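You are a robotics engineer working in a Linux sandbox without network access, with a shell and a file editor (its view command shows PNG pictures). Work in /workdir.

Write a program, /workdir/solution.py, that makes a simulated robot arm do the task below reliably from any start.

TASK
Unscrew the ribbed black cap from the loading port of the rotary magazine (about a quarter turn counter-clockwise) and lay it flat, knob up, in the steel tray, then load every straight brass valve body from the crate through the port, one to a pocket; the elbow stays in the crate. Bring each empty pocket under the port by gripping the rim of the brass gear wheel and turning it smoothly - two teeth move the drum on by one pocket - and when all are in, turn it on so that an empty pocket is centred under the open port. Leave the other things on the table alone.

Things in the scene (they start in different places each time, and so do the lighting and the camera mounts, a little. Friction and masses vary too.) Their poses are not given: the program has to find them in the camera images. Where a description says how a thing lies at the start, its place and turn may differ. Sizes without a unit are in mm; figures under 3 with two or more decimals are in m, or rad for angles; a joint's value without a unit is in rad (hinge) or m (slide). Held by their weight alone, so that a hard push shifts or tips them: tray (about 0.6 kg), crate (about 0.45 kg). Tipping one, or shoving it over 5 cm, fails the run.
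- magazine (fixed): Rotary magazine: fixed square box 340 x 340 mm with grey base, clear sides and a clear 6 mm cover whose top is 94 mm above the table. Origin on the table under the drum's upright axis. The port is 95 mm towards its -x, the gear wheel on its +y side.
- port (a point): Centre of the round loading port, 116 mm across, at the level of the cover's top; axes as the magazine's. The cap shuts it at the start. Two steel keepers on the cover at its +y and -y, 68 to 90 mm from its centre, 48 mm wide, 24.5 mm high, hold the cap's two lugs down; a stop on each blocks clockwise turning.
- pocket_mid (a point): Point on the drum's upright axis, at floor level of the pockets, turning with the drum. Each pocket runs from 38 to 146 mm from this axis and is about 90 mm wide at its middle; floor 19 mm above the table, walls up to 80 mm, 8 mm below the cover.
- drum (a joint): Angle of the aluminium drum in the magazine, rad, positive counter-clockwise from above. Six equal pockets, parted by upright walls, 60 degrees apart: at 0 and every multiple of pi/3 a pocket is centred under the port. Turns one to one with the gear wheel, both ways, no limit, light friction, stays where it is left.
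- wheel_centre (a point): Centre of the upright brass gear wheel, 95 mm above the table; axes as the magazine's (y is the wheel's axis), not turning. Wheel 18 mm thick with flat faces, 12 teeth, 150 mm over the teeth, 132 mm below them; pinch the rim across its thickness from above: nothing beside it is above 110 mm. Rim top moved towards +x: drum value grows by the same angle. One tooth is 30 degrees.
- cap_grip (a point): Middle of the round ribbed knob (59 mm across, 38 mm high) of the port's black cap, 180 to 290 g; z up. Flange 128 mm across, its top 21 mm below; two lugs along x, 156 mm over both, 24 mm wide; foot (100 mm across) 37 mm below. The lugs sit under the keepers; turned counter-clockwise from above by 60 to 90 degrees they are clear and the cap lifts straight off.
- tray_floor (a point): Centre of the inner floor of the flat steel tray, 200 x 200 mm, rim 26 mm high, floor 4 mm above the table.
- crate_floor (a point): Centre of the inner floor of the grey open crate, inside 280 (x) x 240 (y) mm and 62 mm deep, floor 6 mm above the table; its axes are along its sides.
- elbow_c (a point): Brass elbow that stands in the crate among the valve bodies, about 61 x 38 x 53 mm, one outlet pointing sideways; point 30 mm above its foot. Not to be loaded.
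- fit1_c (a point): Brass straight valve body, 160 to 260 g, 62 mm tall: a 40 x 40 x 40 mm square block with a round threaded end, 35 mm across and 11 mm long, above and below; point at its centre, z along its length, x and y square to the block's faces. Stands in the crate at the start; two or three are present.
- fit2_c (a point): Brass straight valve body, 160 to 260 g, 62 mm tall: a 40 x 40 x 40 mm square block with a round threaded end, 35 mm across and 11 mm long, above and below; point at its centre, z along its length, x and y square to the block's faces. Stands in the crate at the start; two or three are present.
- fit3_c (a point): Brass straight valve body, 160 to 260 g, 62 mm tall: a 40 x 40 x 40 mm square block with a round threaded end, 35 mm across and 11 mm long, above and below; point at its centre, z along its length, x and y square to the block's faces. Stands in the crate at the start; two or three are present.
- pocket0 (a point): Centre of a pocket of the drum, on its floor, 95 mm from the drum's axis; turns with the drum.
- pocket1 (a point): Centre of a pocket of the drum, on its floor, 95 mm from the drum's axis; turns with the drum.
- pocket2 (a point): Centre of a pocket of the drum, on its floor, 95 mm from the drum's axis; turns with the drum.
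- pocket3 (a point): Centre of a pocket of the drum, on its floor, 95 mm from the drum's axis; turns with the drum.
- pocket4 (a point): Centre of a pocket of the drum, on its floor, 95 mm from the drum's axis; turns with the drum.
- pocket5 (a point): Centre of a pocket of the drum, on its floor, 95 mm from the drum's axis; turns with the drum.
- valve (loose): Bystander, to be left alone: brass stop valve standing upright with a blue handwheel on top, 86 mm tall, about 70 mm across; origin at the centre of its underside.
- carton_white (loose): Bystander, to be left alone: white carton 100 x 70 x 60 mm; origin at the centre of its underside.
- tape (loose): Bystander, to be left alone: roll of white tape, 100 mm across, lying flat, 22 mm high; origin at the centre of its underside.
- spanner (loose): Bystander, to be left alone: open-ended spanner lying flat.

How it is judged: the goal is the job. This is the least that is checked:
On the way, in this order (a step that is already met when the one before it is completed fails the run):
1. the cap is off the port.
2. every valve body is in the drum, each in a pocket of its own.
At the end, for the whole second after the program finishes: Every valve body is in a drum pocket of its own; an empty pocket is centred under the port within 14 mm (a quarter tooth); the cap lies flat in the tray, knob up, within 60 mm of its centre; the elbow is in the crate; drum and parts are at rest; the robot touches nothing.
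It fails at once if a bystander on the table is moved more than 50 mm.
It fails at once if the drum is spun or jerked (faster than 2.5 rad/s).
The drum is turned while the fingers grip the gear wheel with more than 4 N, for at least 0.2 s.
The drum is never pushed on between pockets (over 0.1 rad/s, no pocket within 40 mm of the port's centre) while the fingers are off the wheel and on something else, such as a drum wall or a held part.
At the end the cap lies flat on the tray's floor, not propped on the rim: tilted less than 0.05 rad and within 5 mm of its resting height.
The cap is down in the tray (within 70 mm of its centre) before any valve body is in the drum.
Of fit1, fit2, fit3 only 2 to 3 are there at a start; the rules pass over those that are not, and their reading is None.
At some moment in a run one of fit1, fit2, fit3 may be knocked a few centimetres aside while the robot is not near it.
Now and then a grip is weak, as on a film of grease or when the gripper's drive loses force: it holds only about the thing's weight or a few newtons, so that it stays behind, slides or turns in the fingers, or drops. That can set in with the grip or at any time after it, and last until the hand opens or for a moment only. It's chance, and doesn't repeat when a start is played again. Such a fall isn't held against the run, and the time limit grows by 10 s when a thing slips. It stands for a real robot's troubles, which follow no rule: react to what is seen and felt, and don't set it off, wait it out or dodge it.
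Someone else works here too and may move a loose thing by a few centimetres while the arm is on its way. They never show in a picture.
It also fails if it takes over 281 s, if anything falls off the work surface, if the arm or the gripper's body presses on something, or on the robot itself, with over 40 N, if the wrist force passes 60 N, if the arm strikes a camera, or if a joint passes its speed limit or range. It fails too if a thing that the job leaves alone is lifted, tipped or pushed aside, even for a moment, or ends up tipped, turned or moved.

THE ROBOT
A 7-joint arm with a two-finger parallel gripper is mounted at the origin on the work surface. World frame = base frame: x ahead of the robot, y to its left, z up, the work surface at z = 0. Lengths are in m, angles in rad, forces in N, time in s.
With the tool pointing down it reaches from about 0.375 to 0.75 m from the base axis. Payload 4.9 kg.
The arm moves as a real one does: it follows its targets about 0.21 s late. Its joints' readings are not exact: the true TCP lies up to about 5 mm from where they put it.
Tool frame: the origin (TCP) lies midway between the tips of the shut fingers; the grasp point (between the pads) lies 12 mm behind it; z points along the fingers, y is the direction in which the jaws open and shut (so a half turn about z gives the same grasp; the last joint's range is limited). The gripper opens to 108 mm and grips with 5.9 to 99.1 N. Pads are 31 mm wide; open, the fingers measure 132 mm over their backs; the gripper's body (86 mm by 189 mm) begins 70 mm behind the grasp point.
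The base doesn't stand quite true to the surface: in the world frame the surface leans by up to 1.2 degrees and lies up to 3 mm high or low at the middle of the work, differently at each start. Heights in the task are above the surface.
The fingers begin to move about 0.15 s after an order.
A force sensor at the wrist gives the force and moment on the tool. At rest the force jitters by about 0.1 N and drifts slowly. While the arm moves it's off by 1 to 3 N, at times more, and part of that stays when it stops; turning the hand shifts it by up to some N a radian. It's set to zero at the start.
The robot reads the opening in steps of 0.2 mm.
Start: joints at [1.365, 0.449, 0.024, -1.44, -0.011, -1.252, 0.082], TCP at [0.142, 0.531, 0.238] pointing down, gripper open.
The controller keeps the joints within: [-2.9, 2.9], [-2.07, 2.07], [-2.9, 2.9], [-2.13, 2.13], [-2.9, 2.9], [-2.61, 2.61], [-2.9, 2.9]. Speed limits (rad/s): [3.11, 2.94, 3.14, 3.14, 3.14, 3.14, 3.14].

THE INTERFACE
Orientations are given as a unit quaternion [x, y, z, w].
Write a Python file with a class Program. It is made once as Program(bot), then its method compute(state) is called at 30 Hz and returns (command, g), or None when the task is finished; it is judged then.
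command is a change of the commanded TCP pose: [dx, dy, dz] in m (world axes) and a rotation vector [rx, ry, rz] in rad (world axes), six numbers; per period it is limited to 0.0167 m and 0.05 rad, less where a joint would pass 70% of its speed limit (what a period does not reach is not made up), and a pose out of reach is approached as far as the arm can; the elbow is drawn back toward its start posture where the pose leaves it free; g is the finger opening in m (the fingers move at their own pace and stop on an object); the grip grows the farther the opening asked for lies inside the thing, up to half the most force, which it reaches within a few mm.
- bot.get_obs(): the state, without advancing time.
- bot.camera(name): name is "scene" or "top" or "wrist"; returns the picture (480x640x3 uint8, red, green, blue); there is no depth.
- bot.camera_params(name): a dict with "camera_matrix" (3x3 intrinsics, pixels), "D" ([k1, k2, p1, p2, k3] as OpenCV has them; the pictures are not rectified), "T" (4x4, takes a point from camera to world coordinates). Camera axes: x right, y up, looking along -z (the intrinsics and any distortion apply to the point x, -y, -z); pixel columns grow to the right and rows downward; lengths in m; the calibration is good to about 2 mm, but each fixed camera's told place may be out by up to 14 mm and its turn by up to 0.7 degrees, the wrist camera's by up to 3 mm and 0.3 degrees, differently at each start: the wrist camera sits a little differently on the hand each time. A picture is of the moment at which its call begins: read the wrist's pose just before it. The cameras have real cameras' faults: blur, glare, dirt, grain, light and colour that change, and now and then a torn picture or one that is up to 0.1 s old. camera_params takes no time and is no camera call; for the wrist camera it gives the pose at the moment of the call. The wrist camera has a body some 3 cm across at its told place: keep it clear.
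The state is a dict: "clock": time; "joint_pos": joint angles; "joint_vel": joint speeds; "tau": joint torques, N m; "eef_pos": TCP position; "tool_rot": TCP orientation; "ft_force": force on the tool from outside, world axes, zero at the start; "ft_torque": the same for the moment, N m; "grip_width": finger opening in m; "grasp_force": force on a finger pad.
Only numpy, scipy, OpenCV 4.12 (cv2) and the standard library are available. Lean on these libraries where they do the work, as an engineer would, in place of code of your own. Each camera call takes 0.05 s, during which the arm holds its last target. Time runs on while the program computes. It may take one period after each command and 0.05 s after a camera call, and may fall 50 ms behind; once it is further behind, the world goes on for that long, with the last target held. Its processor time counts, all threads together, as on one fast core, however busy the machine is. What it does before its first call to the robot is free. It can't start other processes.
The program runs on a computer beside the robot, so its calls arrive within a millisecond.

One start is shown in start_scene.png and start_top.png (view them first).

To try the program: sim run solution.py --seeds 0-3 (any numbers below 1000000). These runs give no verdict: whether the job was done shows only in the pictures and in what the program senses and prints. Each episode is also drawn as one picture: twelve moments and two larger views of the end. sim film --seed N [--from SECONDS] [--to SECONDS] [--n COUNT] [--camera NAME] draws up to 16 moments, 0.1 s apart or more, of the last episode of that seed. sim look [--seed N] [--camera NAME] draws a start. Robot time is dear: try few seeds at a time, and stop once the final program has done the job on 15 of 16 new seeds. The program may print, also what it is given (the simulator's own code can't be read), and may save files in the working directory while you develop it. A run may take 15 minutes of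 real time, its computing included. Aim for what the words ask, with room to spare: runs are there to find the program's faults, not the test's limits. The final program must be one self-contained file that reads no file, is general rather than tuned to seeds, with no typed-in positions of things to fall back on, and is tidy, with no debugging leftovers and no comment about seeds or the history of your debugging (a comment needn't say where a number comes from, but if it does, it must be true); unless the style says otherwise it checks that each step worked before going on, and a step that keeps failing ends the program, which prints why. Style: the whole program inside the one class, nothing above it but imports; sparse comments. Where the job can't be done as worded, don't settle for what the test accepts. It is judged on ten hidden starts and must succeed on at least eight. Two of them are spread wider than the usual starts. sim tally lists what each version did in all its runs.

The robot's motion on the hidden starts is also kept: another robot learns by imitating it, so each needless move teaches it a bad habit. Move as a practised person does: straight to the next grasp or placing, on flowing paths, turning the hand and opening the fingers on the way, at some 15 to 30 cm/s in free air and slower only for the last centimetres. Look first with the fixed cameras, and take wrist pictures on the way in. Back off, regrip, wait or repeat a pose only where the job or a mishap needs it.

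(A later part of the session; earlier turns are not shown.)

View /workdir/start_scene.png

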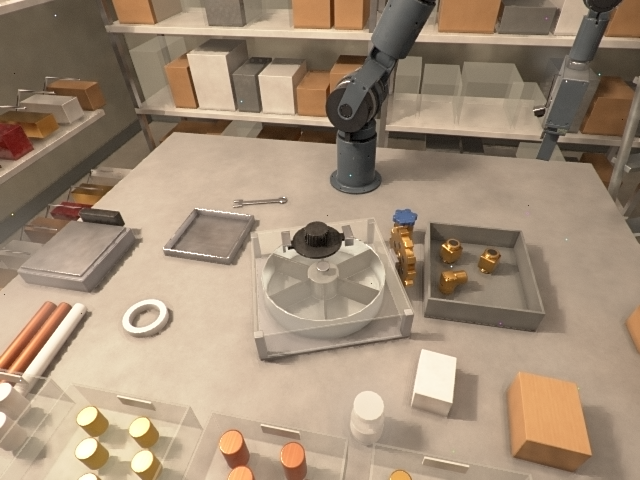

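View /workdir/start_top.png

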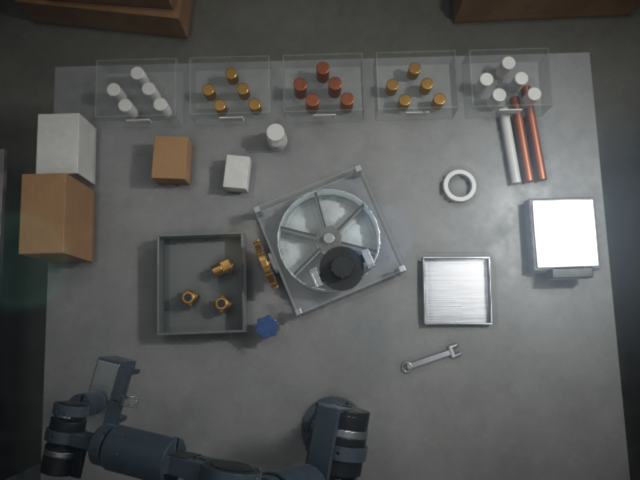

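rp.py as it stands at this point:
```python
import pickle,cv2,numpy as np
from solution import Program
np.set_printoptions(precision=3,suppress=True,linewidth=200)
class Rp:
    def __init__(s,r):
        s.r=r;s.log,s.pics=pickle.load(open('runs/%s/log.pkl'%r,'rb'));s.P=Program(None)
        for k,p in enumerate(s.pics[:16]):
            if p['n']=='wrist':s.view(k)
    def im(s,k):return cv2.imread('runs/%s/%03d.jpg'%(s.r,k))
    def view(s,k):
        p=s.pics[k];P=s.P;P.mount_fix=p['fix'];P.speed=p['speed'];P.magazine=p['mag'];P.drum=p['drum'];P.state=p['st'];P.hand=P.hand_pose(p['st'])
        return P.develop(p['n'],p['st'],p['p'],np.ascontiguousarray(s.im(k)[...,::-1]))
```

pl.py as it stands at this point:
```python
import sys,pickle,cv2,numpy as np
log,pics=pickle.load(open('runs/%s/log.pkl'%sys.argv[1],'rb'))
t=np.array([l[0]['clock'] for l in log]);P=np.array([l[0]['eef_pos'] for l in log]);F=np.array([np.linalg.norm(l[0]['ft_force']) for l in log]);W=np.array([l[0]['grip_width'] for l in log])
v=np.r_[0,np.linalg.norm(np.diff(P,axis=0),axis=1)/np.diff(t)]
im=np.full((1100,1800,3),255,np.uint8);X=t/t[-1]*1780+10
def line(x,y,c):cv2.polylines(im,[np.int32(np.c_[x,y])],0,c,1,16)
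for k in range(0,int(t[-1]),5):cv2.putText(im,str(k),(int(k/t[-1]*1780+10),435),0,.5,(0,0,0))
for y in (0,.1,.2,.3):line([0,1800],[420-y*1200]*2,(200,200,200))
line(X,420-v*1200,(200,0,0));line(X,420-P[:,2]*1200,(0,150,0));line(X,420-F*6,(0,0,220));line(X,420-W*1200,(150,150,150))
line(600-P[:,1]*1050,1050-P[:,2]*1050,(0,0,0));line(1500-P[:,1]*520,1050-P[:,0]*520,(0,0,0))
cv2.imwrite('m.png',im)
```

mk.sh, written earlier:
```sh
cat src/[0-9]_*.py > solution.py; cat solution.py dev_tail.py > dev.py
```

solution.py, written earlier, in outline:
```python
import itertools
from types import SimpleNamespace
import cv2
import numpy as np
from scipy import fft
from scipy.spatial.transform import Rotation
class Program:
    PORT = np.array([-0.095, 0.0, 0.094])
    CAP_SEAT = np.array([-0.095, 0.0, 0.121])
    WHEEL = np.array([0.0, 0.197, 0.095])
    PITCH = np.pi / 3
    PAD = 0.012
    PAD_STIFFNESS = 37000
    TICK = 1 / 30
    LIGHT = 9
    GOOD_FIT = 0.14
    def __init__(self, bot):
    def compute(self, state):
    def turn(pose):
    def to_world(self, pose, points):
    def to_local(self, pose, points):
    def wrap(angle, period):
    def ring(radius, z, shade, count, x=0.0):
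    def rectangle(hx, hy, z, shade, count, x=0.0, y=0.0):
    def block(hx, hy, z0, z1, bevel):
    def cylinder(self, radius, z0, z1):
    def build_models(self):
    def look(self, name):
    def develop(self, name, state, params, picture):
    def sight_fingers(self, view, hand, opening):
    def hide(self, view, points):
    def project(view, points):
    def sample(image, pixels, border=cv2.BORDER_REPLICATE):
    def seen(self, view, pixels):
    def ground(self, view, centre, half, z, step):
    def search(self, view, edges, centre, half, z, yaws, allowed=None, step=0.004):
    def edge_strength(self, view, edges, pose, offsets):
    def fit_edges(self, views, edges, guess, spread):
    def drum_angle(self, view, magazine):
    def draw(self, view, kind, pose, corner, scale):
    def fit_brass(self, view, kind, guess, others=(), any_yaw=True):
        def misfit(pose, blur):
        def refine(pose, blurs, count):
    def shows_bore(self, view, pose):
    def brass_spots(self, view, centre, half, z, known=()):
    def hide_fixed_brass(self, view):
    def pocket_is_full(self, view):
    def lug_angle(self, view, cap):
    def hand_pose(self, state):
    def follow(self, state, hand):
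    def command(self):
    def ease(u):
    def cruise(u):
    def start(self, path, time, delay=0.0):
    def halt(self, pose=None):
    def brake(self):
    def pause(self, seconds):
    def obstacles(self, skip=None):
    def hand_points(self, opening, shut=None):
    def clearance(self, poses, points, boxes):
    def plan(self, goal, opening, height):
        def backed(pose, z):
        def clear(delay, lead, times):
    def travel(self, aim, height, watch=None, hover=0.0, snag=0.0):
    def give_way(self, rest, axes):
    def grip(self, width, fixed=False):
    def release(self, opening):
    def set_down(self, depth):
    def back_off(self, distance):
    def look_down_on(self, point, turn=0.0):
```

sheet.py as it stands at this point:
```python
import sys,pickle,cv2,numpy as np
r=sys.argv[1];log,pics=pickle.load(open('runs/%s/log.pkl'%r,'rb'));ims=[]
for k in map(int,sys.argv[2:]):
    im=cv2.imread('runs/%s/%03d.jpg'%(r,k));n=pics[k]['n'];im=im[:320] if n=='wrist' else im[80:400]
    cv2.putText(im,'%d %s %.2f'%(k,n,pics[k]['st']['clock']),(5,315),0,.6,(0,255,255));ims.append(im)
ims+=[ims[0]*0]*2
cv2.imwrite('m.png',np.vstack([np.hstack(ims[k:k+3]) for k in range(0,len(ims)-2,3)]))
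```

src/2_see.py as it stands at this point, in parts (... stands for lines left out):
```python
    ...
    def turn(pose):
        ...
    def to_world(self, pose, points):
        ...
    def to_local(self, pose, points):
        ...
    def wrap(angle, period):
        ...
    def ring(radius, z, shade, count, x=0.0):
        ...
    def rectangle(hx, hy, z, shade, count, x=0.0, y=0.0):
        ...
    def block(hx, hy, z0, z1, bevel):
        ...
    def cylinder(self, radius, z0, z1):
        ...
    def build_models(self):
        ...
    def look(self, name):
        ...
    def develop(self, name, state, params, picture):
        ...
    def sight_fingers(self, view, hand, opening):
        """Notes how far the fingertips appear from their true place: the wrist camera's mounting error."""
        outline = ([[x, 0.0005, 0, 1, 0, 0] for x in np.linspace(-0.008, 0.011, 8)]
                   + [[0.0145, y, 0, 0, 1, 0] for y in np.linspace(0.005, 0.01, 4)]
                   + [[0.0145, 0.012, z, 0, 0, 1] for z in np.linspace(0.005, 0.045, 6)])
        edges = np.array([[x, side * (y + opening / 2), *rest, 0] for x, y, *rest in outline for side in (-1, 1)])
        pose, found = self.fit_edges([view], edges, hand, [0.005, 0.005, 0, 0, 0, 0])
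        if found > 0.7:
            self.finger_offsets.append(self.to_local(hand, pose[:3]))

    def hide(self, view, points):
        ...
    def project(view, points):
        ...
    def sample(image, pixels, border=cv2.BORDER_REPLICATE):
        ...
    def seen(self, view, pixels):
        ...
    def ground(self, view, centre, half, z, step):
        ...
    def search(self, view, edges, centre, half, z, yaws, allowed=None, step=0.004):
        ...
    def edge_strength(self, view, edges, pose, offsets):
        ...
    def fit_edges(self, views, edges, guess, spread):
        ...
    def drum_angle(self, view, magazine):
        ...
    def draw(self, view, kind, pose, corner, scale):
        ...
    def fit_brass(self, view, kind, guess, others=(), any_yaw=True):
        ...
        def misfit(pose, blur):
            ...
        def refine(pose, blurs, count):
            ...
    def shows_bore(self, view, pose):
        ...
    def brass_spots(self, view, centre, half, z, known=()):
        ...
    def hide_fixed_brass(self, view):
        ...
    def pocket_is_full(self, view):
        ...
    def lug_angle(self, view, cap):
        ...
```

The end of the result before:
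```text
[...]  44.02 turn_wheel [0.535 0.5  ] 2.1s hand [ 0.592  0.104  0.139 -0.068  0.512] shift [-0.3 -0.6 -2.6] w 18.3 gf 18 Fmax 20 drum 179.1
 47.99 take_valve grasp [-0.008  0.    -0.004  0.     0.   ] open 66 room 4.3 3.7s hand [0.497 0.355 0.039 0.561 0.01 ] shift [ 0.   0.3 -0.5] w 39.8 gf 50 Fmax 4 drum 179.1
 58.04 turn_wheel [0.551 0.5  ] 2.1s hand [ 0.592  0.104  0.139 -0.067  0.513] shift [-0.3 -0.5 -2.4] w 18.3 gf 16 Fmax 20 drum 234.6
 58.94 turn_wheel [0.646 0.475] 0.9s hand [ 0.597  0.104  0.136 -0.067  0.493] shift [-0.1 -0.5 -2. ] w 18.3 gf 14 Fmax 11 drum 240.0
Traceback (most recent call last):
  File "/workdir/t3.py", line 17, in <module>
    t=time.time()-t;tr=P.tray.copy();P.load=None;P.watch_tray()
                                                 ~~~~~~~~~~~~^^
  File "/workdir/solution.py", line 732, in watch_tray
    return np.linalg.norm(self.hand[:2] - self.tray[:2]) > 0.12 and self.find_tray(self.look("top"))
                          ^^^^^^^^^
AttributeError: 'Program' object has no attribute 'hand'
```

```bash
cd /workdir; cat > wa.py <<'E'
import sys
from rp import *
np.set_printoptions(precision=1)
R=Rp(sys.argv[1]);P=R.P;a,b=map(float,sys.argv[2:4]);m=[p['mag'] for p in R.pics if p['st']['clock']<b][-1]
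for l in R.log[::3]:
    s=l[0]
    if a<s['clock']<b:
        h=P.hand_pose(s);q=P.to_local(m,P.to_world(h,[0,0,.012]))-P.WHEEL;an=np.arctan2(q[0],q[2]);F=s['ft_force']@P.turn(m);M=s['ft_torque']@P.turn(m)
        print('%.2f ang %.1f tilt %.1f r %.1f y %.1f  Ft %.1f Fr %.1f Fy %.1f My %.2f gf %.0f'%(s['clock'],np.degrees(an),np.degrees(h[4]),np.hypot(q[0],q[2])*1e3,q[1]*1e3,F[0]*np.cos(an)-F[2]*np.sin(an),F[0]*np.sin(an)+F[2]*np.cos(an),F[1],M[1],s['grasp_force']))
E
python3 wa.py 48373 26.5 30; awk '$1>26 && $1<30' runs/48373/log.txt | grep drum_angle | cut -c1-80;  python3 wa.py 49107 27.2 30.5;  awk '$1>26.5 && $1<31' runs/49107/log.txt | grep drum_angle | cut -c1-80; python3 pl.py 49107
```

View /workdir/m.png

```text
26.54 ang -29.5 tilt -28.7 r 60.2 y 0.6  Ft -1.0 Fr 2.5 Fy 2.3 My 0.84 gf 1
26.64 ang -29.4 tilt -28.7 r 60.1 y 1.7  Ft -0.5 Fr 3.2 Fy 4.8 My 0.71 gf 2
26.74 ang -29.3 tilt -28.8 r 60.1 y 2.8  Ft -1.2 Fr 2.6 Fy 8.1 My 0.82 gf 4
26.84 ang -29.3 tilt -28.8 r 60.1 y 3.5  Ft -1.4 Fr 3.3 Fy 6.4 My 0.75 gf 49
26.94 ang -29.2 tilt -28.8 r 60.1 y 3.5  Ft -0.6 Fr 2.4 Fy 6.7 My 0.66 gf 49
27.04 ang -29.2 tilt -28.8 r 60.1 y 3.5  Ft -0.7 Fr 4.3 Fy 5.3 My 0.68 gf 49
27.14 ang -28.9 tilt -28.5 r 60.0 y 3.5  Ft 0.0 Fr 13.8 Fy 7.1 My 0.48 gf 21
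27.29 ang -27.3 tilt -27.1 r 59.7 y 3.4  Ft 1.6 Fr 7.2 Fy 5.4 My 0.08 gf 16
27.39 ang -25.5 tilt -25.5 r 59.5 y 3.2  Ft 0.9 Fr 2.5 Fy 8.8 My -0.13 gf 15
27.49 ang -21.9 tilt -22.3 r 58.9 y 2.9  Ft -0.5 Fr -3.8 Fy 8.6 My 0.31 gf 17
27.64 ang -15.1 tilt -16.2 r 57.9 y 2.4  Ft -2.7 Fr -12.9 Fy 12.8 My 0.75 gf 19
27.74 ang -11.9 tilt -12.0 r 57.7 y 2.1  Ft -3.5 Fr -16.8 Fy 12.2 My 0.66 gf 16
27.89 ang -4.8 tilt -4.5 r 56.9 y 1.9  Ft -2.3 Fr -9.3 Fy 6.2 My 0.76 gf 14
27.99 ang -0.4 tilt -0.1 r 56.3 y 1.7  Ft -1.3 Fr -15.9 Fy 5.3 My 0.13 gf 12
28.09 ang 2.8 tilt 4.6 r 56.4 y 1.6  Ft -4.3 Fr -18.6 Fy 1.9 My 0.57 gf 11
28.24 ang 11.3 tilt 12.0 r 55.6 y 1.6  Ft -5.5 Fr -0.7 Fy 0.8 My 1.20 gf 9
28.34 ang 15.8 tilt 16.1 r 55.6 y 1.6  Ft -2.7 Fr -15.6 Fy 0.5 My 0.15 gf 8
28.44 ang 20.1 tilt 20.5 r 55.7 y 1.6  Ft -2.8 Fr -16.8 Fy -3.7 My -0.13 gf 11
28.59 ang 26.7 tilt 25.5 r 55.1 y 1.7  Ft -4.3 Fr 1.4 Fy 0.0 My 0.60 gf 11
28.69 ang 28.6 tilt 27.2 r 55.0 y 1.7  Ft -1.8 Fr -4.1 Fy 1.0 My -0.09 gf 11
28.84 ang 29.6 tilt 28.4 r 54.9 y 1.7  Ft 0.1 Fr -14.2 Fy 3.0 My -0.95 gf 12
29.04 ang 29.9 tilt 28.7 r 55.0 y 1.7  Ft 1.4 Fr -20.0 Fy 6.4 My -1.28 gf 12
29.14 ang 29.9 tilt 28.7 r 55.0 y 1.7  Ft 1.7 Fr -21.1 Fy 6.2 My -1.34 gf 12
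29.29 ang 30.2 tilt 28.9 r 55.0 y 1.7  Ft -0.4 Fr -20.1 Fy 5.8 My -0.68 gf 12
29.39 ang 30.8 tilt 28.9 r 55.1 y 1.7  Ft -2.5 Fr -16.8 Fy 4.6 My -0.21 gf 12
29.49 ang 32.5 tilt 28.9 r 55.6 y 1.7  Ft -2.5 Fr -13.7 Fy 6.2 My -0.04 gf 12
29.64 ang 35.4 tilt 28.9 r 56.2 y 1.7  Ft -3.0 Fr -8.3 Fy 6.1 My 0.16 gf 12
29.74 ang 36.8 tilt 28.8 r 56.4 y 1.7  Ft -2.4 Fr -7.6 Fy 6.1 My 0.16 gf 12
29.84 ang 37.6 tilt 28.8 r 56.5 y 1.7  Ft -2.2 Fr -8.9 Fy 6.2 My 0.15 gf 12
 27.18      . drum_angle 69   (0.07, np.float32(3.6302488))
 27.49      . drum_angle 70   (0.157, np.float32(4.121189))
 27.81      . drum_angle 71   (0.323, np.float32(2.6265604))
 28.12      . drum_angle 72   (-0.524, np.float32(4.0193768))
 28.44      . drum_angle 73   (-0.297, np.float32(2.516583))
 28.76      . drum_angle 74   (-0.157, np.float32(2.5543323))
 28.91      . drum_angle 76   (-0.148, np.float32(2.5023618))
 28.91      . drum_angle 76   (-0.166, np.float32(3.1124227))
 29.21      . drum_angle 77   (-0.148, np.float32(2.5614834))
 29.52      . drum_angle 78   (-0.105, np.float32(2.6571906))
 29.84      . drum_angle 79   (-0.035, np.float32(2.636492))
 29.93      . drum_angle 81   (-0.035, np.float32(2.6205041))
 29.93      . drum_angle 81   (-0.044, np.float32(2.859682))
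27.23 ang -30.9 tilt -20.1 r 59.8 y 0.2  Ft 0.9 Fr 7.1 Fy 7.2 My 0.57 gf 4
27.32 ang -30.9 tilt -20.1 r 59.7 y 1.3  Ft 2.6 Fr 13.1 Fy 12.3 My 0.50 gf 6
27.43 ang -30.9 tilt -20.1 r 59.6 y 2.1  Ft 2.6 Fr 18.3 Fy 8.8 My 0.70 gf 49
27.52 ang -30.9 tilt -20.1 r 59.6 y 2.1  Ft 2.6 Fr 16.6 Fy 8.5 My 0.64 gf 49
27.62 ang -30.9 tilt -20.1 r 59.6 y 2.1  Ft 2.5 Fr 12.1 Fy 8.0 My 0.45 gf 33
27.73 ang -30.9 tilt -19.9 r 59.6 y 2.1  Ft 1.5 Fr 2.0 Fy 6.2 My 0.07 gf 23
27.88 ang -29.4 tilt -18.6 r 59.5 y 2.1  Ft 1.0 Fr 7.3 Fy 5.9 My 0.46 gf 18
27.98 ang -27.9 tilt -17.1 r 59.4 y 2.2  Ft 0.4 Fr 2.6 Fy 5.1 My 0.27 gf 18
28.07 ang -25.1 tilt -14.6 r 59.1 y 2.2  Ft -1.1 Fr 0.6 Fy 5.2 My 0.45 gf 14
28.23 ang -18.6 tilt -9.1 r 58.4 y 2.3  Ft -2.6 Fr 23.9 Fy 5.1 My 2.04 gf 13
28.32 ang -14.7 tilt -5.7 r 58.2 y 2.4  Ft -3.6 Fr 7.0 Fy 3.7 My 1.41 gf 13
28.43 ang -10.1 tilt -1.7 r 57.9 y 2.4  Ft -5.2 Fr 5.1 Fy 4.3 My 1.68 gf 14
28.57 ang -1.4 tilt 4.2 r 57.3 y 2.5  Ft -3.9 Fr 13.5 Fy 5.0 My 1.44 gf 14
28.68 ang 2.6 tilt 8.0 r 57.2 y 2.5  Ft -3.5 Fr -3.7 Fy 4.4 My 0.62 gf 14
28.82 ang 10.4 tilt 14.4 r 56.9 y 2.6  Ft -7.1 Fr 10.8 Fy 6.5 My 1.73 gf 14
28.93 ang 15.8 tilt 17.9 r 56.9 y 2.7  Ft -4.4 Fr 0.3 Fy 6.9 My 1.02 gf 15
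29.02 ang 20.0 tilt 21.7 r 56.8 y 2.7  Ft -5.4 Fr -3.0 Fy 6.6 My 0.95 gf 15
29.18 ang 27.1 tilt 26.4 r 56.7 y 2.8  Ft -6.3 Fr 17.5 Fy 8.8 My 1.22 gf 16
29.27 ang 29.7 tilt 28.2 r 56.7 y 2.9  Ft -5.4 Fr 13.3 Fy 9.2 My 0.88 gf 16
29.38 ang 30.8 tilt 29.3 r 56.7 y 2.9  Ft -4.8 Fr 11.5 Fy 9.5 My 0.68 gf 16
29.52 ang 31.4 tilt 29.9 r 56.7 y 2.9  Ft -3.1 Fr 4.8 Fy 9.2 My 0.20 gf 16
29.73 ang 31.5 tilt 30.1 r 56.7 y 2.9  Ft -2.2 Fr 1.8 Fy 9.0 My -0.05 gf 16
29.82 ang 31.6 tilt 30.1 r 56.7 y 2.9  Ft -2.7 Fr 1.3 Fy 9.2 My -0.03 gf 16
29.98 ang 31.9 tilt 30.2 r 56.7 y 2.9  Ft -4.4 Fr 1.9 Fy 9.2 My 0.53 gf 16
30.07 ang 32.2 tilt 30.3 r 56.7 y 2.9  Ft -5.9 Fr 2.4 Fy 9.8 My 0.91 gf 16
30.18 ang 33.1 tilt 30.3 r 56.8 y 2.9  Ft -6.4 Fr 2.8 Fy 9.8 My 1.03 gf 16
30.32 ang 34.6 tilt 30.3 r 57.0 y 2.9  Ft -5.8 Fr 4.8 Fy 9.8 My 0.99 gf 16
30.43 ang 35.0 tilt 30.3 r 57.0 y 2.9  Ft -6.3 Fr 4.7 Fy 9.8 My 0.98 gf 16
 27.79      . drum_angle 69   (0.0, np.float32(4.3824916))
 28.11      . drum_angle 70   (0.113, np.float32(4.6440835))
 28.43      . drum_angle 71   (0.314, np.float32(5.3313136))
 28.74      . drum_angle 72   (-0.454, np.float32(4.406487))
 29.06      . drum_angle 73   (-0.236, np.float32(2.3333821))
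 29.38      . drum_angle 74   (-0.017, np.float32(1.631391))
 29.56      . drum_angle 76   (-0.009, np.float32(1.7772697))
 29.56      . drum_angle 76   (-0.079, np.float32(3.2357142))
 29.86      . drum_angle 77   (0.0, np.float32(1.8267814))
 30.18      . drum_angle 78   (0.017, np.float32(1.9549562))
 30.43      . drum_angle 80   (0.044, np.float32(1.9434352))
 30.43      . drum_angle 80   (-0.044, np.float32(3.5616925))
```

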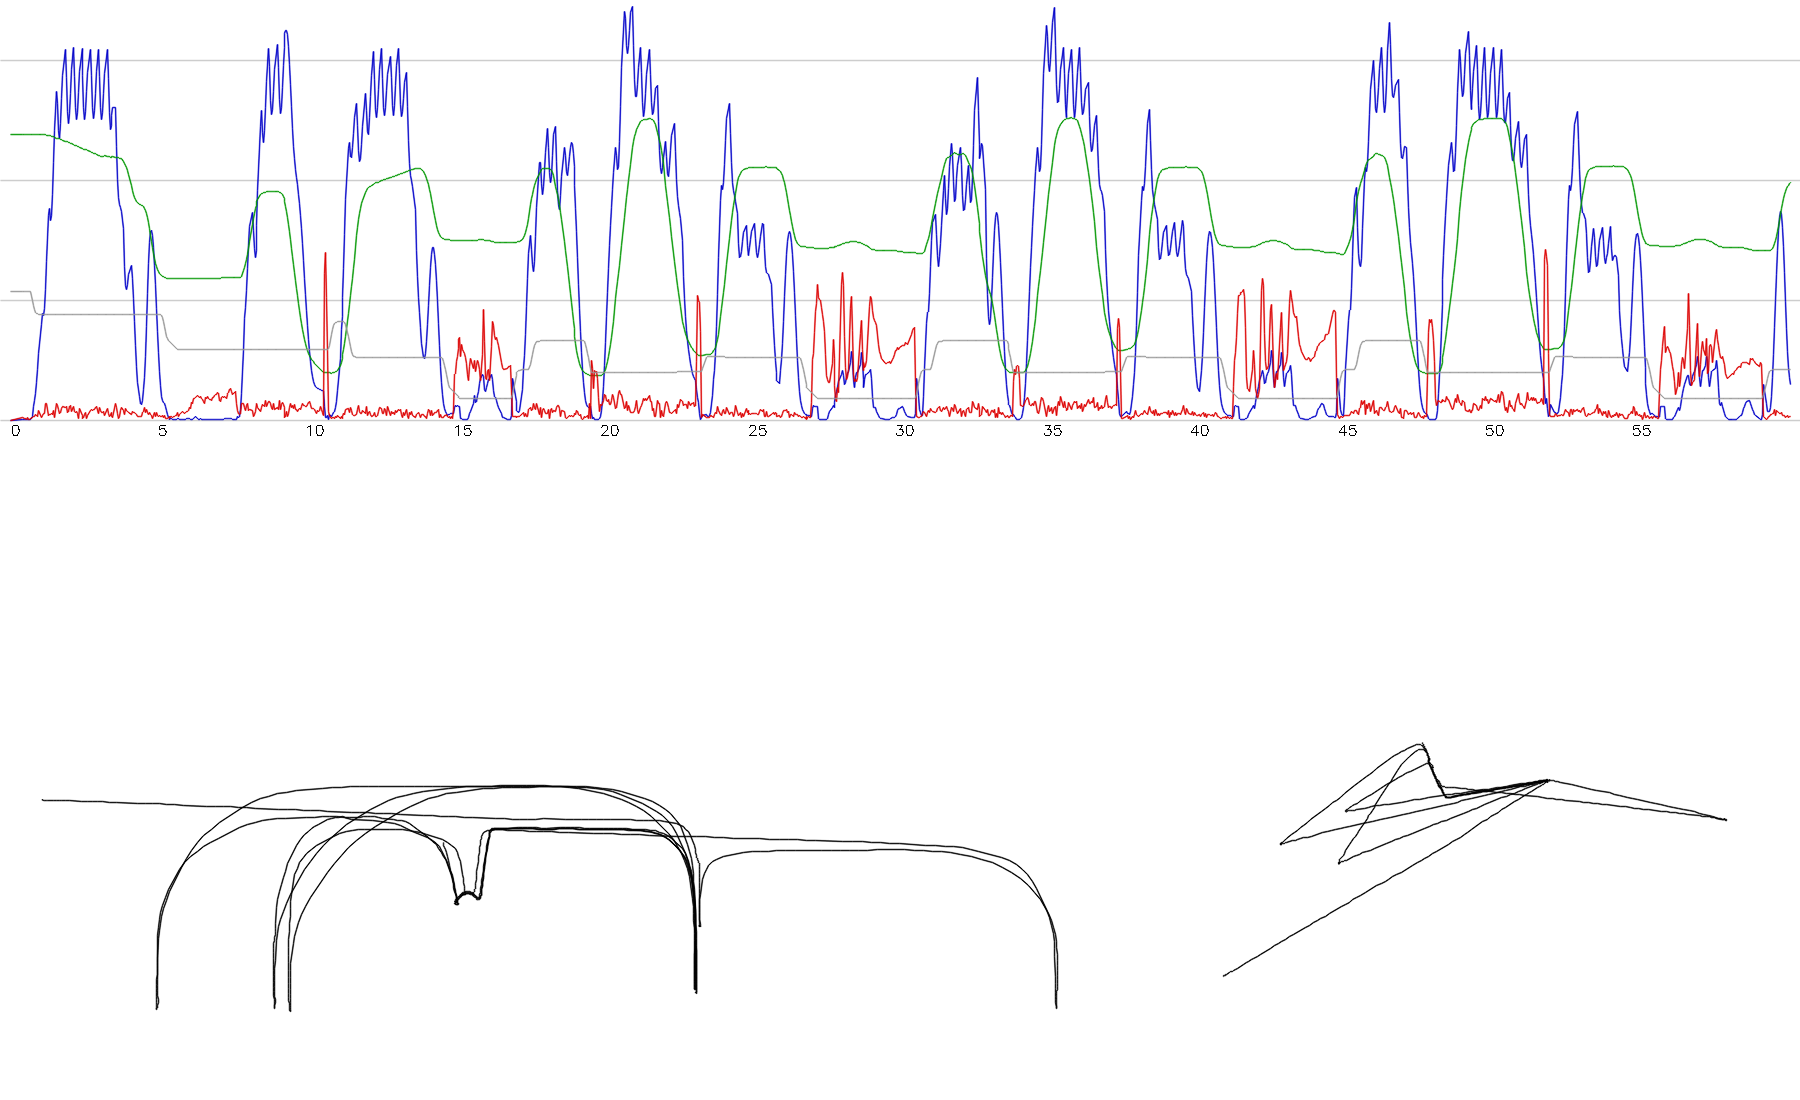

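```bash
cd /workdir; cat > st.py <<'E'
import sys,os,re
from rp import *
np.set_printoptions(precision=1)
for r in sorted(os.listdir('runs')):
    if not os.path.exists('runs/%s/log.pkl'%r):print(r,'NO LOG');continue
    R=Rp(r);P=R.P;n=len(R.pics);txt=open('runs/%s/log.txt'%r).read();T=np.array([l[0]['clock'] for l in R.log]);out=[]
    for m_ in re.finditer(r'^ *([\d.]+) turn_wheel \[.*?\] ([\d.]+)s',txt,re.M):
        b=float(m_[1]);a=b-float(m_[2])
        if b-a<1.9:continue
        m=[p['mag'] for p in R.pics if p['st']['clock']<b][-1];q=[]
        for t in(a+.1,b-.05):
            s=R.log[np.searchsorted(T,t)][0];q.append(P.to_local(m,P.to_world(P.hand_pose(s),[0,0,.012]))-P.WHEEL)
        out.append('y %.1f/%.1f dr %.1f'%(q[0][1]*1e3,q[1][1]*1e3,(np.hypot(*q[1][[0,2]])-np.hypot(*q[0][[0,2]]))*1e3))
    d=[]
    for k in(n-3,n-2,n-1):
        v=R.view(k);a,c=P.drum_angle(v,P.magazine);d.append('%s %.1f(%.1f)'%(v.name,np.degrees(a),c))
    print(r,'magz %.1f'%(P.magazine[2]*1e3),'fing',np.median(P.finger_offsets,0)[:2]*1e3,out,d,'belief %.1f'%np.degrees(P.wrap(P.drum,P.PITCH)))
E
python3 st.py; grep -h set_down runs/*/log.txt | cut -c1-80;  cat > ends.py <<'E'
import os,sys
from rp import *
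ims=[]
for r in sys.argv[1:] or sorted(os.listdir('runs')):
    if not os.path.exists('runs/%s/log.pkl'%r):continue
    R=Rp(r);n=len(R.pics);row=[]
    for k,(w,h) in((n-1,(400,180)),(n-2,(520,180))):
        v=R.view(k);u=R.P.project(v,R.P.magazine[:3]+[-.05*(k==n-1),0,.05]);im=cv2.getRectSubPix(R.im(k),(w,h),(float(u[0]),float(u[1]))).astype(float)
        row.append(np.uint8(np.clip(im/np.median(im)*120,0,255)))
    im=cv2.resize(np.hstack(row),None,fx=2,fy=2,interpolation=2);cv2.putText(im,r,(5,25),0,.9,(0,255,255),2);ims.append(im)
cv2.imwrite('m.png',np.vstack(ims))
E
python3 ends.py
```

View /workdir/m.png

```text
45041 magz 2.1 fing [-0.7 -1.6] ['y 0.3/-0.9 dr -6.3', 'y 0.6/-0.7 dr -6.4', 'y 0.7/-0.6 dr -6.2'] ['wrist -1.0(2.4)', 'scene -1.5(2.9)', 'top -2.0(2.7)'] belief -2.5
48373 magz 11.4 fing [-1.4 -1.9] ['y 3.5/1.7 dr -5.1', 'y 2.8/1.4 dr -7.7'] ['wrist -1.5(2.7)', 'scene -2.0(2.9)', 'top -2.0(3.3)'] belief -2.0
49107 magz 9.3 fing [-0.1 -1.4] ['y 2.1/2.9 dr -2.9', 'y 1.8/2.7 dr -3.0', 'y 1.9/2.4 dr -3.0'] ['wrist 1.5(1.7)', 'scene -2.0(3.3)', 'top -1.5(3.3)'] belief -2.0
51396 magz 7.3 fing [ 0.6 -1.5] ['y 1.1/0.1 dr -6.0', 'y 1.2/0.3 dr -6.2', 'y 1.4/0.4 dr -6.3'] ['wrist -29.5(1.7)', 'scene -2.5(1.8)', 'top -1.0(2.9)'] belief 0.0
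 10.61 set_down True 0.7s hand [ 0.353 -0.405  0.035  0.701 -0.001] shift [0. 0.
 25.69 set_down True 0.4s hand [ 0.478 -0.036  0.053  1.506 -0.001] shift [0. 0.
 38.38 set_down True 0.4s hand [ 0.477 -0.036  0.051  1.504  0.01 ] shift [0. 0.
 51.31 set_down True 0.4s hand [ 0.477 -0.036  0.051  1.501  0.011] shift [0. 0.
 10.19 set_down True 0.6s hand [ 0.586 -0.357  0.046  1.003 -0.   ] shift [0. 0.
 23.11 set_down True 0.4s hand [ 0.443 -0.004  0.061 -1.621 -0.   ] shift [0. 0.
 36.81 set_down True 0.4s hand [ 0.444 -0.001  0.061  1.472  0.009] shift [0. 0.
 10.62 set_down True 0.7s hand [ 0.444 -0.435  0.04   0.847 -0.001] shift [0. 0.
 23.27 set_down True 0.5s hand [ 0.518 -0.091  0.055  1.93  -0.   ] shift [0. 0.
 37.52 set_down True 0.4s hand [ 0.518 -0.09   0.059  1.921 -0.001] shift [0. 0.
 52.02 set_down True 0.4s hand [ 0.517 -0.091  0.059 -1.215 -0.001] shift [0. 0.
 10.32 set_down True 0.7s hand [ 0.466 -0.407  0.04   0.742 -0.001] shift [0. 0.
 24.01 set_down True 0.4s hand [ 0.46  -0.081  0.057  1.476 -0.   ] shift [0. 0.
 37.71 set_down True 0.5s hand [ 0.459 -0.083  0.055  1.487  0.01 ] shift [0. 0.
 51.73 set_down True 0.4s hand [ 0.459 -0.081  0.056  1.462  0.009] shift [0. 0.
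```

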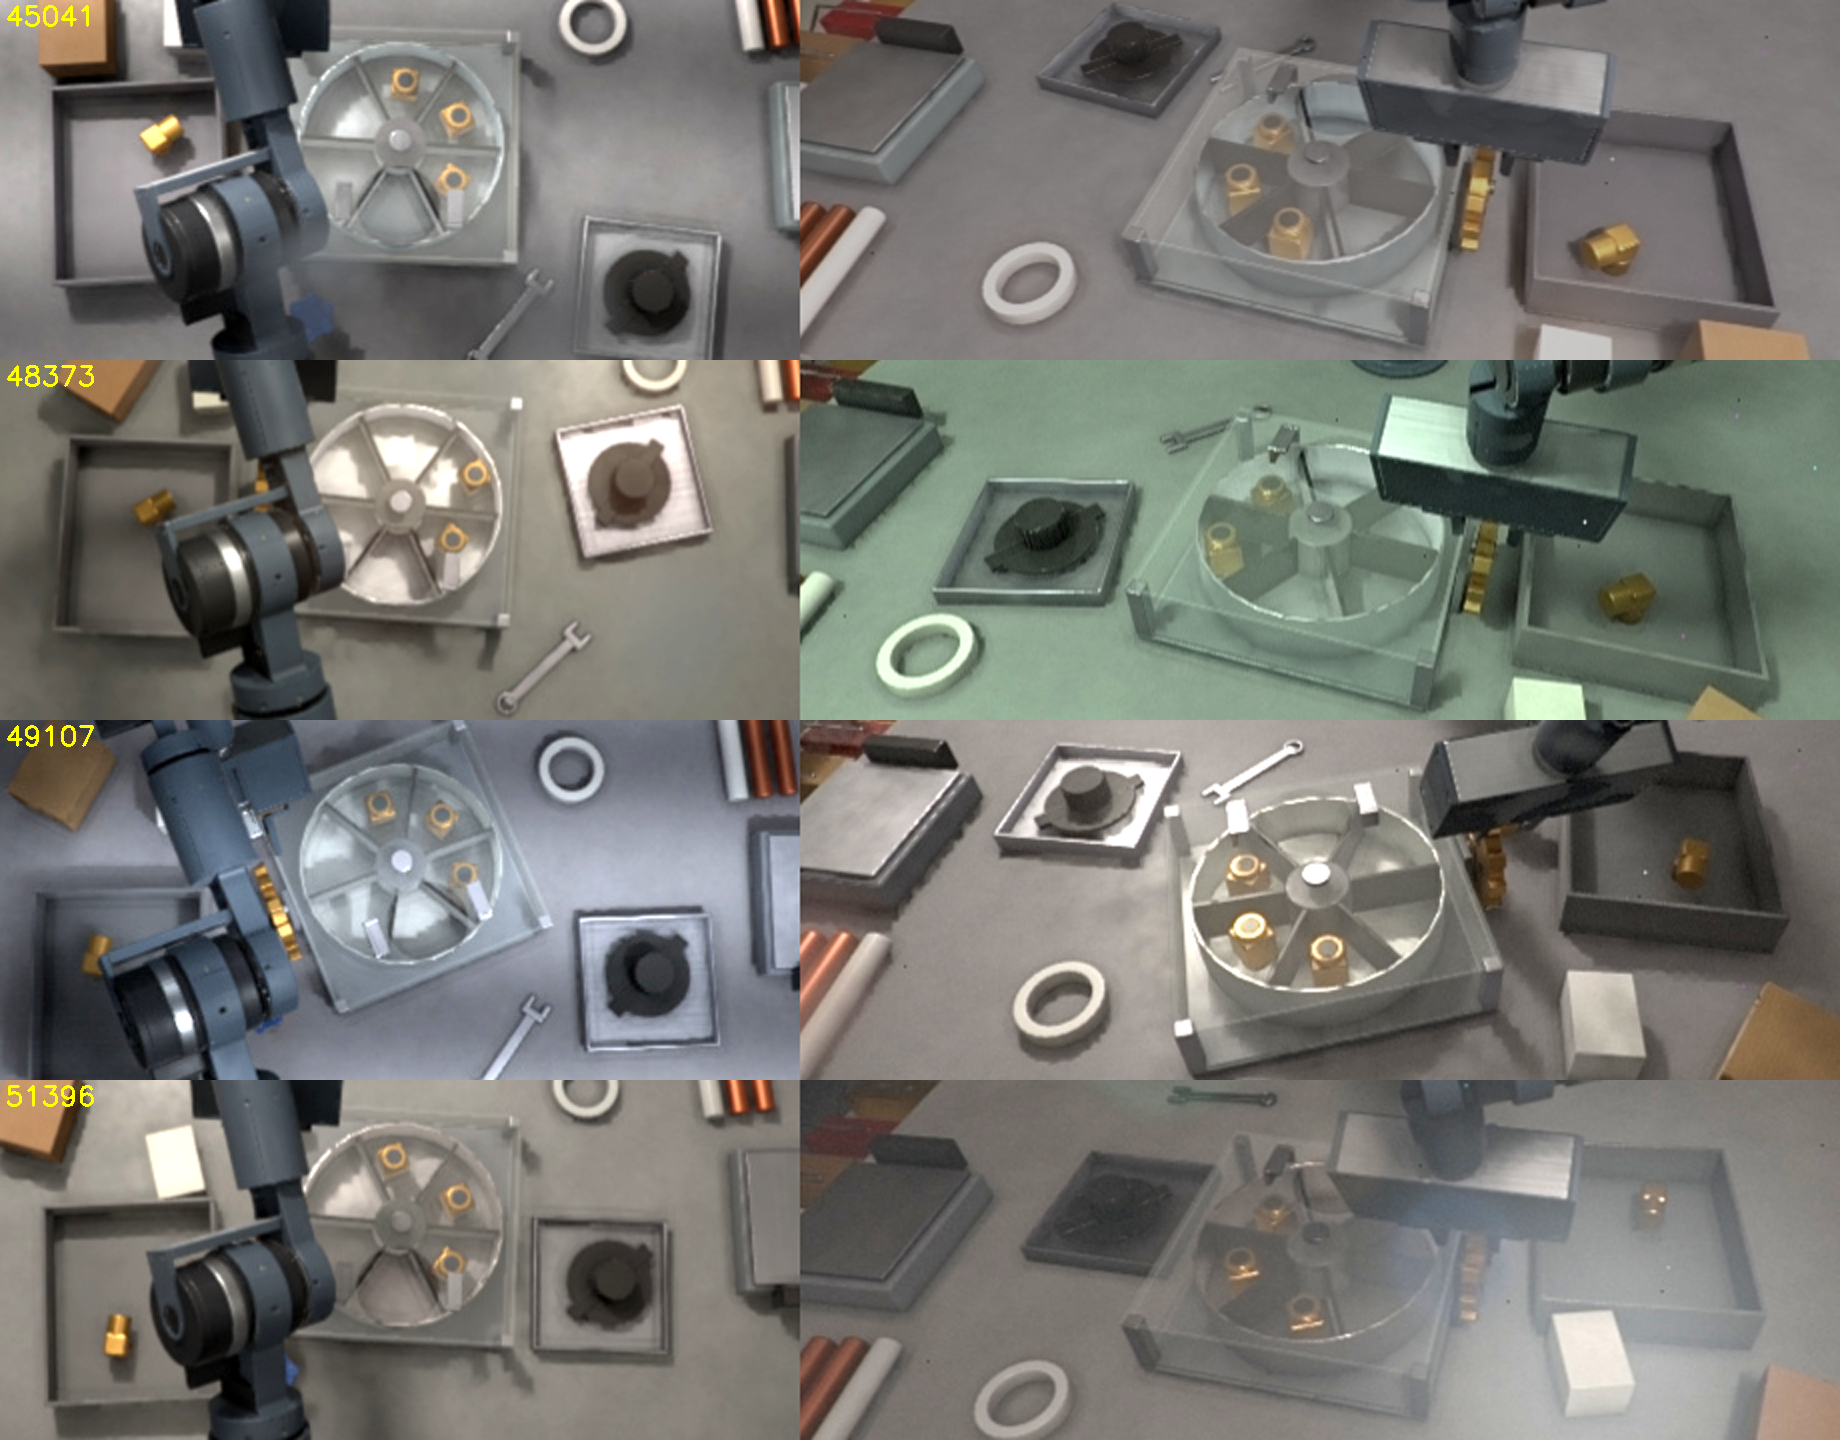

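```bash
cd /workdir; cat > tz.py <<'E'
import sys,os,re,inspect,textwrap
from rp import *
import solution
np.set_printoptions(precision=1,linewidth=250)
def es(gam):
    def f(self,view,edges,pose,offsets):
        at = self.project(view, self.to_world(pose, edges[:, :3]))
        along = self.project(view, self.to_world(pose, edges[:, :3] + 0.001 * edges[:, 3:6])) - at
        along /= np.linalg.norm(along, axis=1, keepdims=True) + 1e-9
        normal = along[:, ::-1] * [-1, 1]
        pixels = at[:, None] + normal[:, None] * offsets[:, None]
        a,b=[sum(np.exp(gam*self.sample(view.grey, pixels + (k * along + side * normal)[:, None]))/3 for k in (-2, 0, 2)) for side in (-1, 1)]
        rise=(b-a)/(gam*(a+b).mean(1,keepdims=True)/2)
        rise = np.where(edges[:, 6:] == 0, np.abs(rise), np.maximum(-rise * edges[:, 6:], 0))
        seen = self.seen(view, pixels)
        return rise * seen, seen.all(axis=1), at, normal
    return f
for r in sorted(os.listdir('runs')):
    R=Rp(r);P=R.P;m=R.pics[-1]['mag'].copy();m[2]=.002
    ks=[k for k,p in enumerate(R.pics) if p['n']=='wrist' and 1<p['st']['clock']<14.5];V=[R.view(k) for k in ks]
    E=[P.shut_edges if v.time<6 else P.open_edges for v in V]
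    ok=[P.seen(v,P.project(v,P.to_world(m,e[:,:3]))[None]).mean()>.4 for v,e in zip(V,E)];V=[v for v,o in zip(V,ok) if o];E=[e for e,o in zip(E,ok) if o]
    print(r,'t',np.array([v.time for v in V]),'\n  camz',np.array([v.T[2,3]*100 for v in V]))
    for gam in(.01,1,2.5):
        solution.Program.edge_strength=es(gam);Q=[]
        for v,e in zip(V,E):
            q=m
            for _ in range(3):q,f=P.fit_edges([v],e,q,[.01,.01,.01,.02,0,0])
            Q.append(P.to_local(m,q[:3])*1e3)
        Q=np.array(Q);q,_=P.fit_edges(V,P.open_edges,m,[.01,.01,.01,.02,0,0]);q2,_=P.fit_edges([v for v in V if v.time<6],P.shut_edges,m,[.01,.01,.01,.02,0,0]);q3,_=P.fit_edges(V,P.ring(.0155,.097,1,20),m,[.01,.01,.01,0,0,0])
        print('  gam',gam,'z',Q[:,2]+2,'| multi',(q-m)[:3]*1e3+[0,0,2],'first',(q2-m)[:3]*1e3+[0,0,2],'hub',(q3-m)[:3]*1e3+[0,0,2])
E
OMP_NUM_THREADS=1 python3 tz.py
```

```text
45041 t [ 2.4  2.7  3.   3.3  3.5  3.8  4.1 12.2 12.5 12.8 13.1 13.4 13.6 13.9 14.2] 
  camz [41.5 41.2 40.9 40.6 39.9 37.2 36.2 37.1 37.7 38.3 38.9 39.6 40.1 40.4 40.4]
  gam 0.01 z [ 2.2  1.1  2.6  2.1  1.7  2.4  4.4 -2.1 -0.1  2.2  2.5  2.3  2.5  3.4  2.6] | multi [ 0.5 -1.   1.3] first [ 0.6 -1.3  1.2] hub [ 0.6 -0.5  2.2]
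  gam 1 z [ 2.6  1.4  2.6  2.1  1.6  2.   3.7 -2.5 -0.6  1.7  1.9  1.8  2.   3.   2.3] | multi [ 0.7 -1.1  0.9] first [ 0.7 -1.5  1. ] hub [ 0.7 -0.5  2.1]
  gam 2.5 z [ 2.9  1.8  2.5  2.1  1.5  1.3  2.2 -3.1 -1.2  0.9  1.1  1.1  1.4  2.3  1.9] | multi [ 0.8 -1.3  0.4] first [ 0.8 -1.8  0.7] hub [ 0.9 -0.6  1.9]
48373 t [ 2.1  2.4  2.7  2.9  3.2  3.5  3.8 11.5 11.8 12.1 12.4 12.7 12.9 13.2 13.5] 
  camz [41.7 41.5 41.2 41.  40.6 38.4 37.2 37.4 38.4 38.6 38.7 38.9 39.  39.1 38.9]
  gam 0.01 z [13.9 12.9 14.9 12.8 11.5 10.9 12.9  3.4  9.7  5.4  6.6  7.7 10.1 11.  10.2] | multi [-0.3 -0.4  7.9] first [-0.7 -0.3  9.4] hub [-0.7 -0.3  8.5]
  gam 1 z [13.4 12.8 14.9 12.6 11.3 10.4 12.   3.2  8.7  4.9  5.8  7.2  9.7 10.3  9.7] | multi [-0.2 -0.6  7.5] first [-0.6 -0.5  9.3] hub [-0.6 -0.3  8.7]
  gam 2.5 z [12.7 12.6 14.8 12.3 10.9  9.6 10.4  2.9  5.8  4.1  4.8  6.5  8.9  9.5  9.1] | multi [-0.2 -0.8  7. ] first [-0.3 -0.8  9.1] hub [-0.5 -0.3  9.1]
49107 t [ 2.9  3.2  3.5  3.8  4.   4.3 12.2 12.5 12.8 13.1 13.4 13.7 13.9] 
  camz [41.2 41.  41.  40.8 39.5 37.1 38.9 39.4 39.8 40.2 40.6 40.9 41. ]
  gam 0.01 z [ 9.9 11.1  9.6  8.4  7.6  7.3  1.6  3.7  7.8  9.  10.7 11.8 12.5] | multi [ 0.  -0.8  8.4] first [ 0.  -1.1  8.2] hub [-0.6 -0.5  7.3]
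  gam 1 z [ 9.5 10.9  9.4  8.2  7.2  6.3  1.3  3.3  7.3  8.6 10.3 11.6 12.1] | multi [ 0.1 -1.   8.1] first [ 0.2 -1.3  8. ] hub [-0.6 -0.6  7.3]
  gam 2.5 z [ 9.  10.7  9.1  7.8  6.7  5.3  0.8  2.6  6.6  8.   9.9 11.2 11.8] | multi [ 0.2 -1.3  7.6] first [ 0.5 -1.5  7.7] hub [-0.5 -0.7  7.3]
51396 t [ 2.7  3.   3.3  3.5  3.8  4.1 11.7 11.9 12.2 12.5 12.8 13.1 13.4 13.6] 
  camz [41.3 41.1 40.9 40.8 39.6 37.4 38.1 39.7 40.2 40.5 40.7 41.  41.1 41. ]
  gam 0.01 z [ 9.8  9.   9.3  8.   8.  11.5  5.   4.6  5.6  5.8  7.1  8.2  9.7 10.2] | multi [-0.5 -1.5  6.1] first [-0.4 -1.7  7.5] hub [-0.4 -1.1  6.7]
  gam 1 z [ 9.7  9.1  9.2  8.   7.8 10.8  4.6  4.   5.   5.3  6.5  7.7  9.2  9.7] | multi [-0.5 -1.6  5.7] first [-0.3 -1.8  7.4] hub [-0.3 -1.1  6.8]
  gam 2.5 z [9.8 9.3 9.1 7.8 7.6 9.1 4.2 3.1 4.  4.6 5.7 7.1 8.5 9. ] | multi [-0.4 -1.7  5.3] first [-0.2 -2.1  7.3] hub [-0.2 -1.1  6.9]
```

```bash
cd /workdir; mkdir -p old; mv runs/* old/; sed -i 's/edges, hand, \[0.005, 0.005, 0, 0, 0, 0\]/edges, hand, [0.005, 0.005, 0.005 * self.FZ, 0, 0, 0]/' src/2_see.py; sh mk.sh; sed -i 's/ \* self.FZ//' src/2_see.py; cat dev.py - > exp.py <<'E'
class B2(Program):pass
class Program(B2):
    FZ=0
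    def job(s):
        s.survey();yield
        yaw = s.magazine[3];s.FZ=1;s.look('wrist');print('finger xyz',s.finger_offsets.pop()*1e3);s.FZ=0
        yield from s.travel(lambda: (np.r_[s.cap[:2], s.cap[2]+.04, yaw, 0, 0],0.088), 0.06, s.watch_magazine)
        for loc in([-.095,0,.14],[0,.11,.094]):
            m=s.magazine.copy();s.opening=.01;yield from s.pause(.5)
            yield from s.travel(lambda: (np.r_[s.to_world(m,loc)+[0,0,.008], yaw, 0, 0],0.01), 0.02)
            yield from s.pause(.2);f=s.state['ft_force'][2]
            s.start(lambda u:np.array([0,0,-.022*u,0,0,0]),.022/.008)
            while s.moves and s.state['ft_force'][2]-f<2:yield
            print(loc,'mag z %.1f touch-implied %.1f'%(m[2]*1e3,(s.hand[2]-loc[2])*1e3));s.halt(s.hand)
        yield from s.back_off(.02)
E
sim run exp.py --seeds 20,22,23 | grep -vE 'drawn|printed|id '
```

```text
seed 20: ran (13.22 s, 0.17 s of it while the program computed)
  peaks (forces smoothed over 0.04 s; joint_speed as a share of its limit): {'wrist_N': 13.7, 'joint_speed': 0.24}
    finger xyz [ 0.273 -1.12   2.979]
    [-0.095, 0, 0.14] mag z 6.6 touch-implied 4.4
    [0, 0.11, 0.094] mag z 6.6 touch-implied 3.3
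seed 22: ran (11.98 s, 0.17 s of it while the program computed)
  peaks (forces smoothed over 0.04 s; joint_speed as a share of its limit): {'wrist_N': 19.37, 'joint_speed': 0.24}
    finger xyz [-0.558 -1.514  1.321]
    [-0.095, 0, 0.14] mag z 0.9 touch-implied 1.1
    [0, 0.11, 0.094] mag z 0.9 touch-implied -0.2
seed 23: ran (12.87 s, 0.21 s of it while the program computed)
  peaks (forces smoothed over 0.04 s; joint_speed as a share of its limit): {'wrist_N': 20.75, 'joint_speed': 0.22}
    finger xyz [-0.598 -1.502  4.58 ]
    [-0.095, 0, 0.14] mag z 8.4 touch-implied 4.4
    [0, 0.11, 0.094] mag z 8.4 touch-implied 4.2
3 run
```

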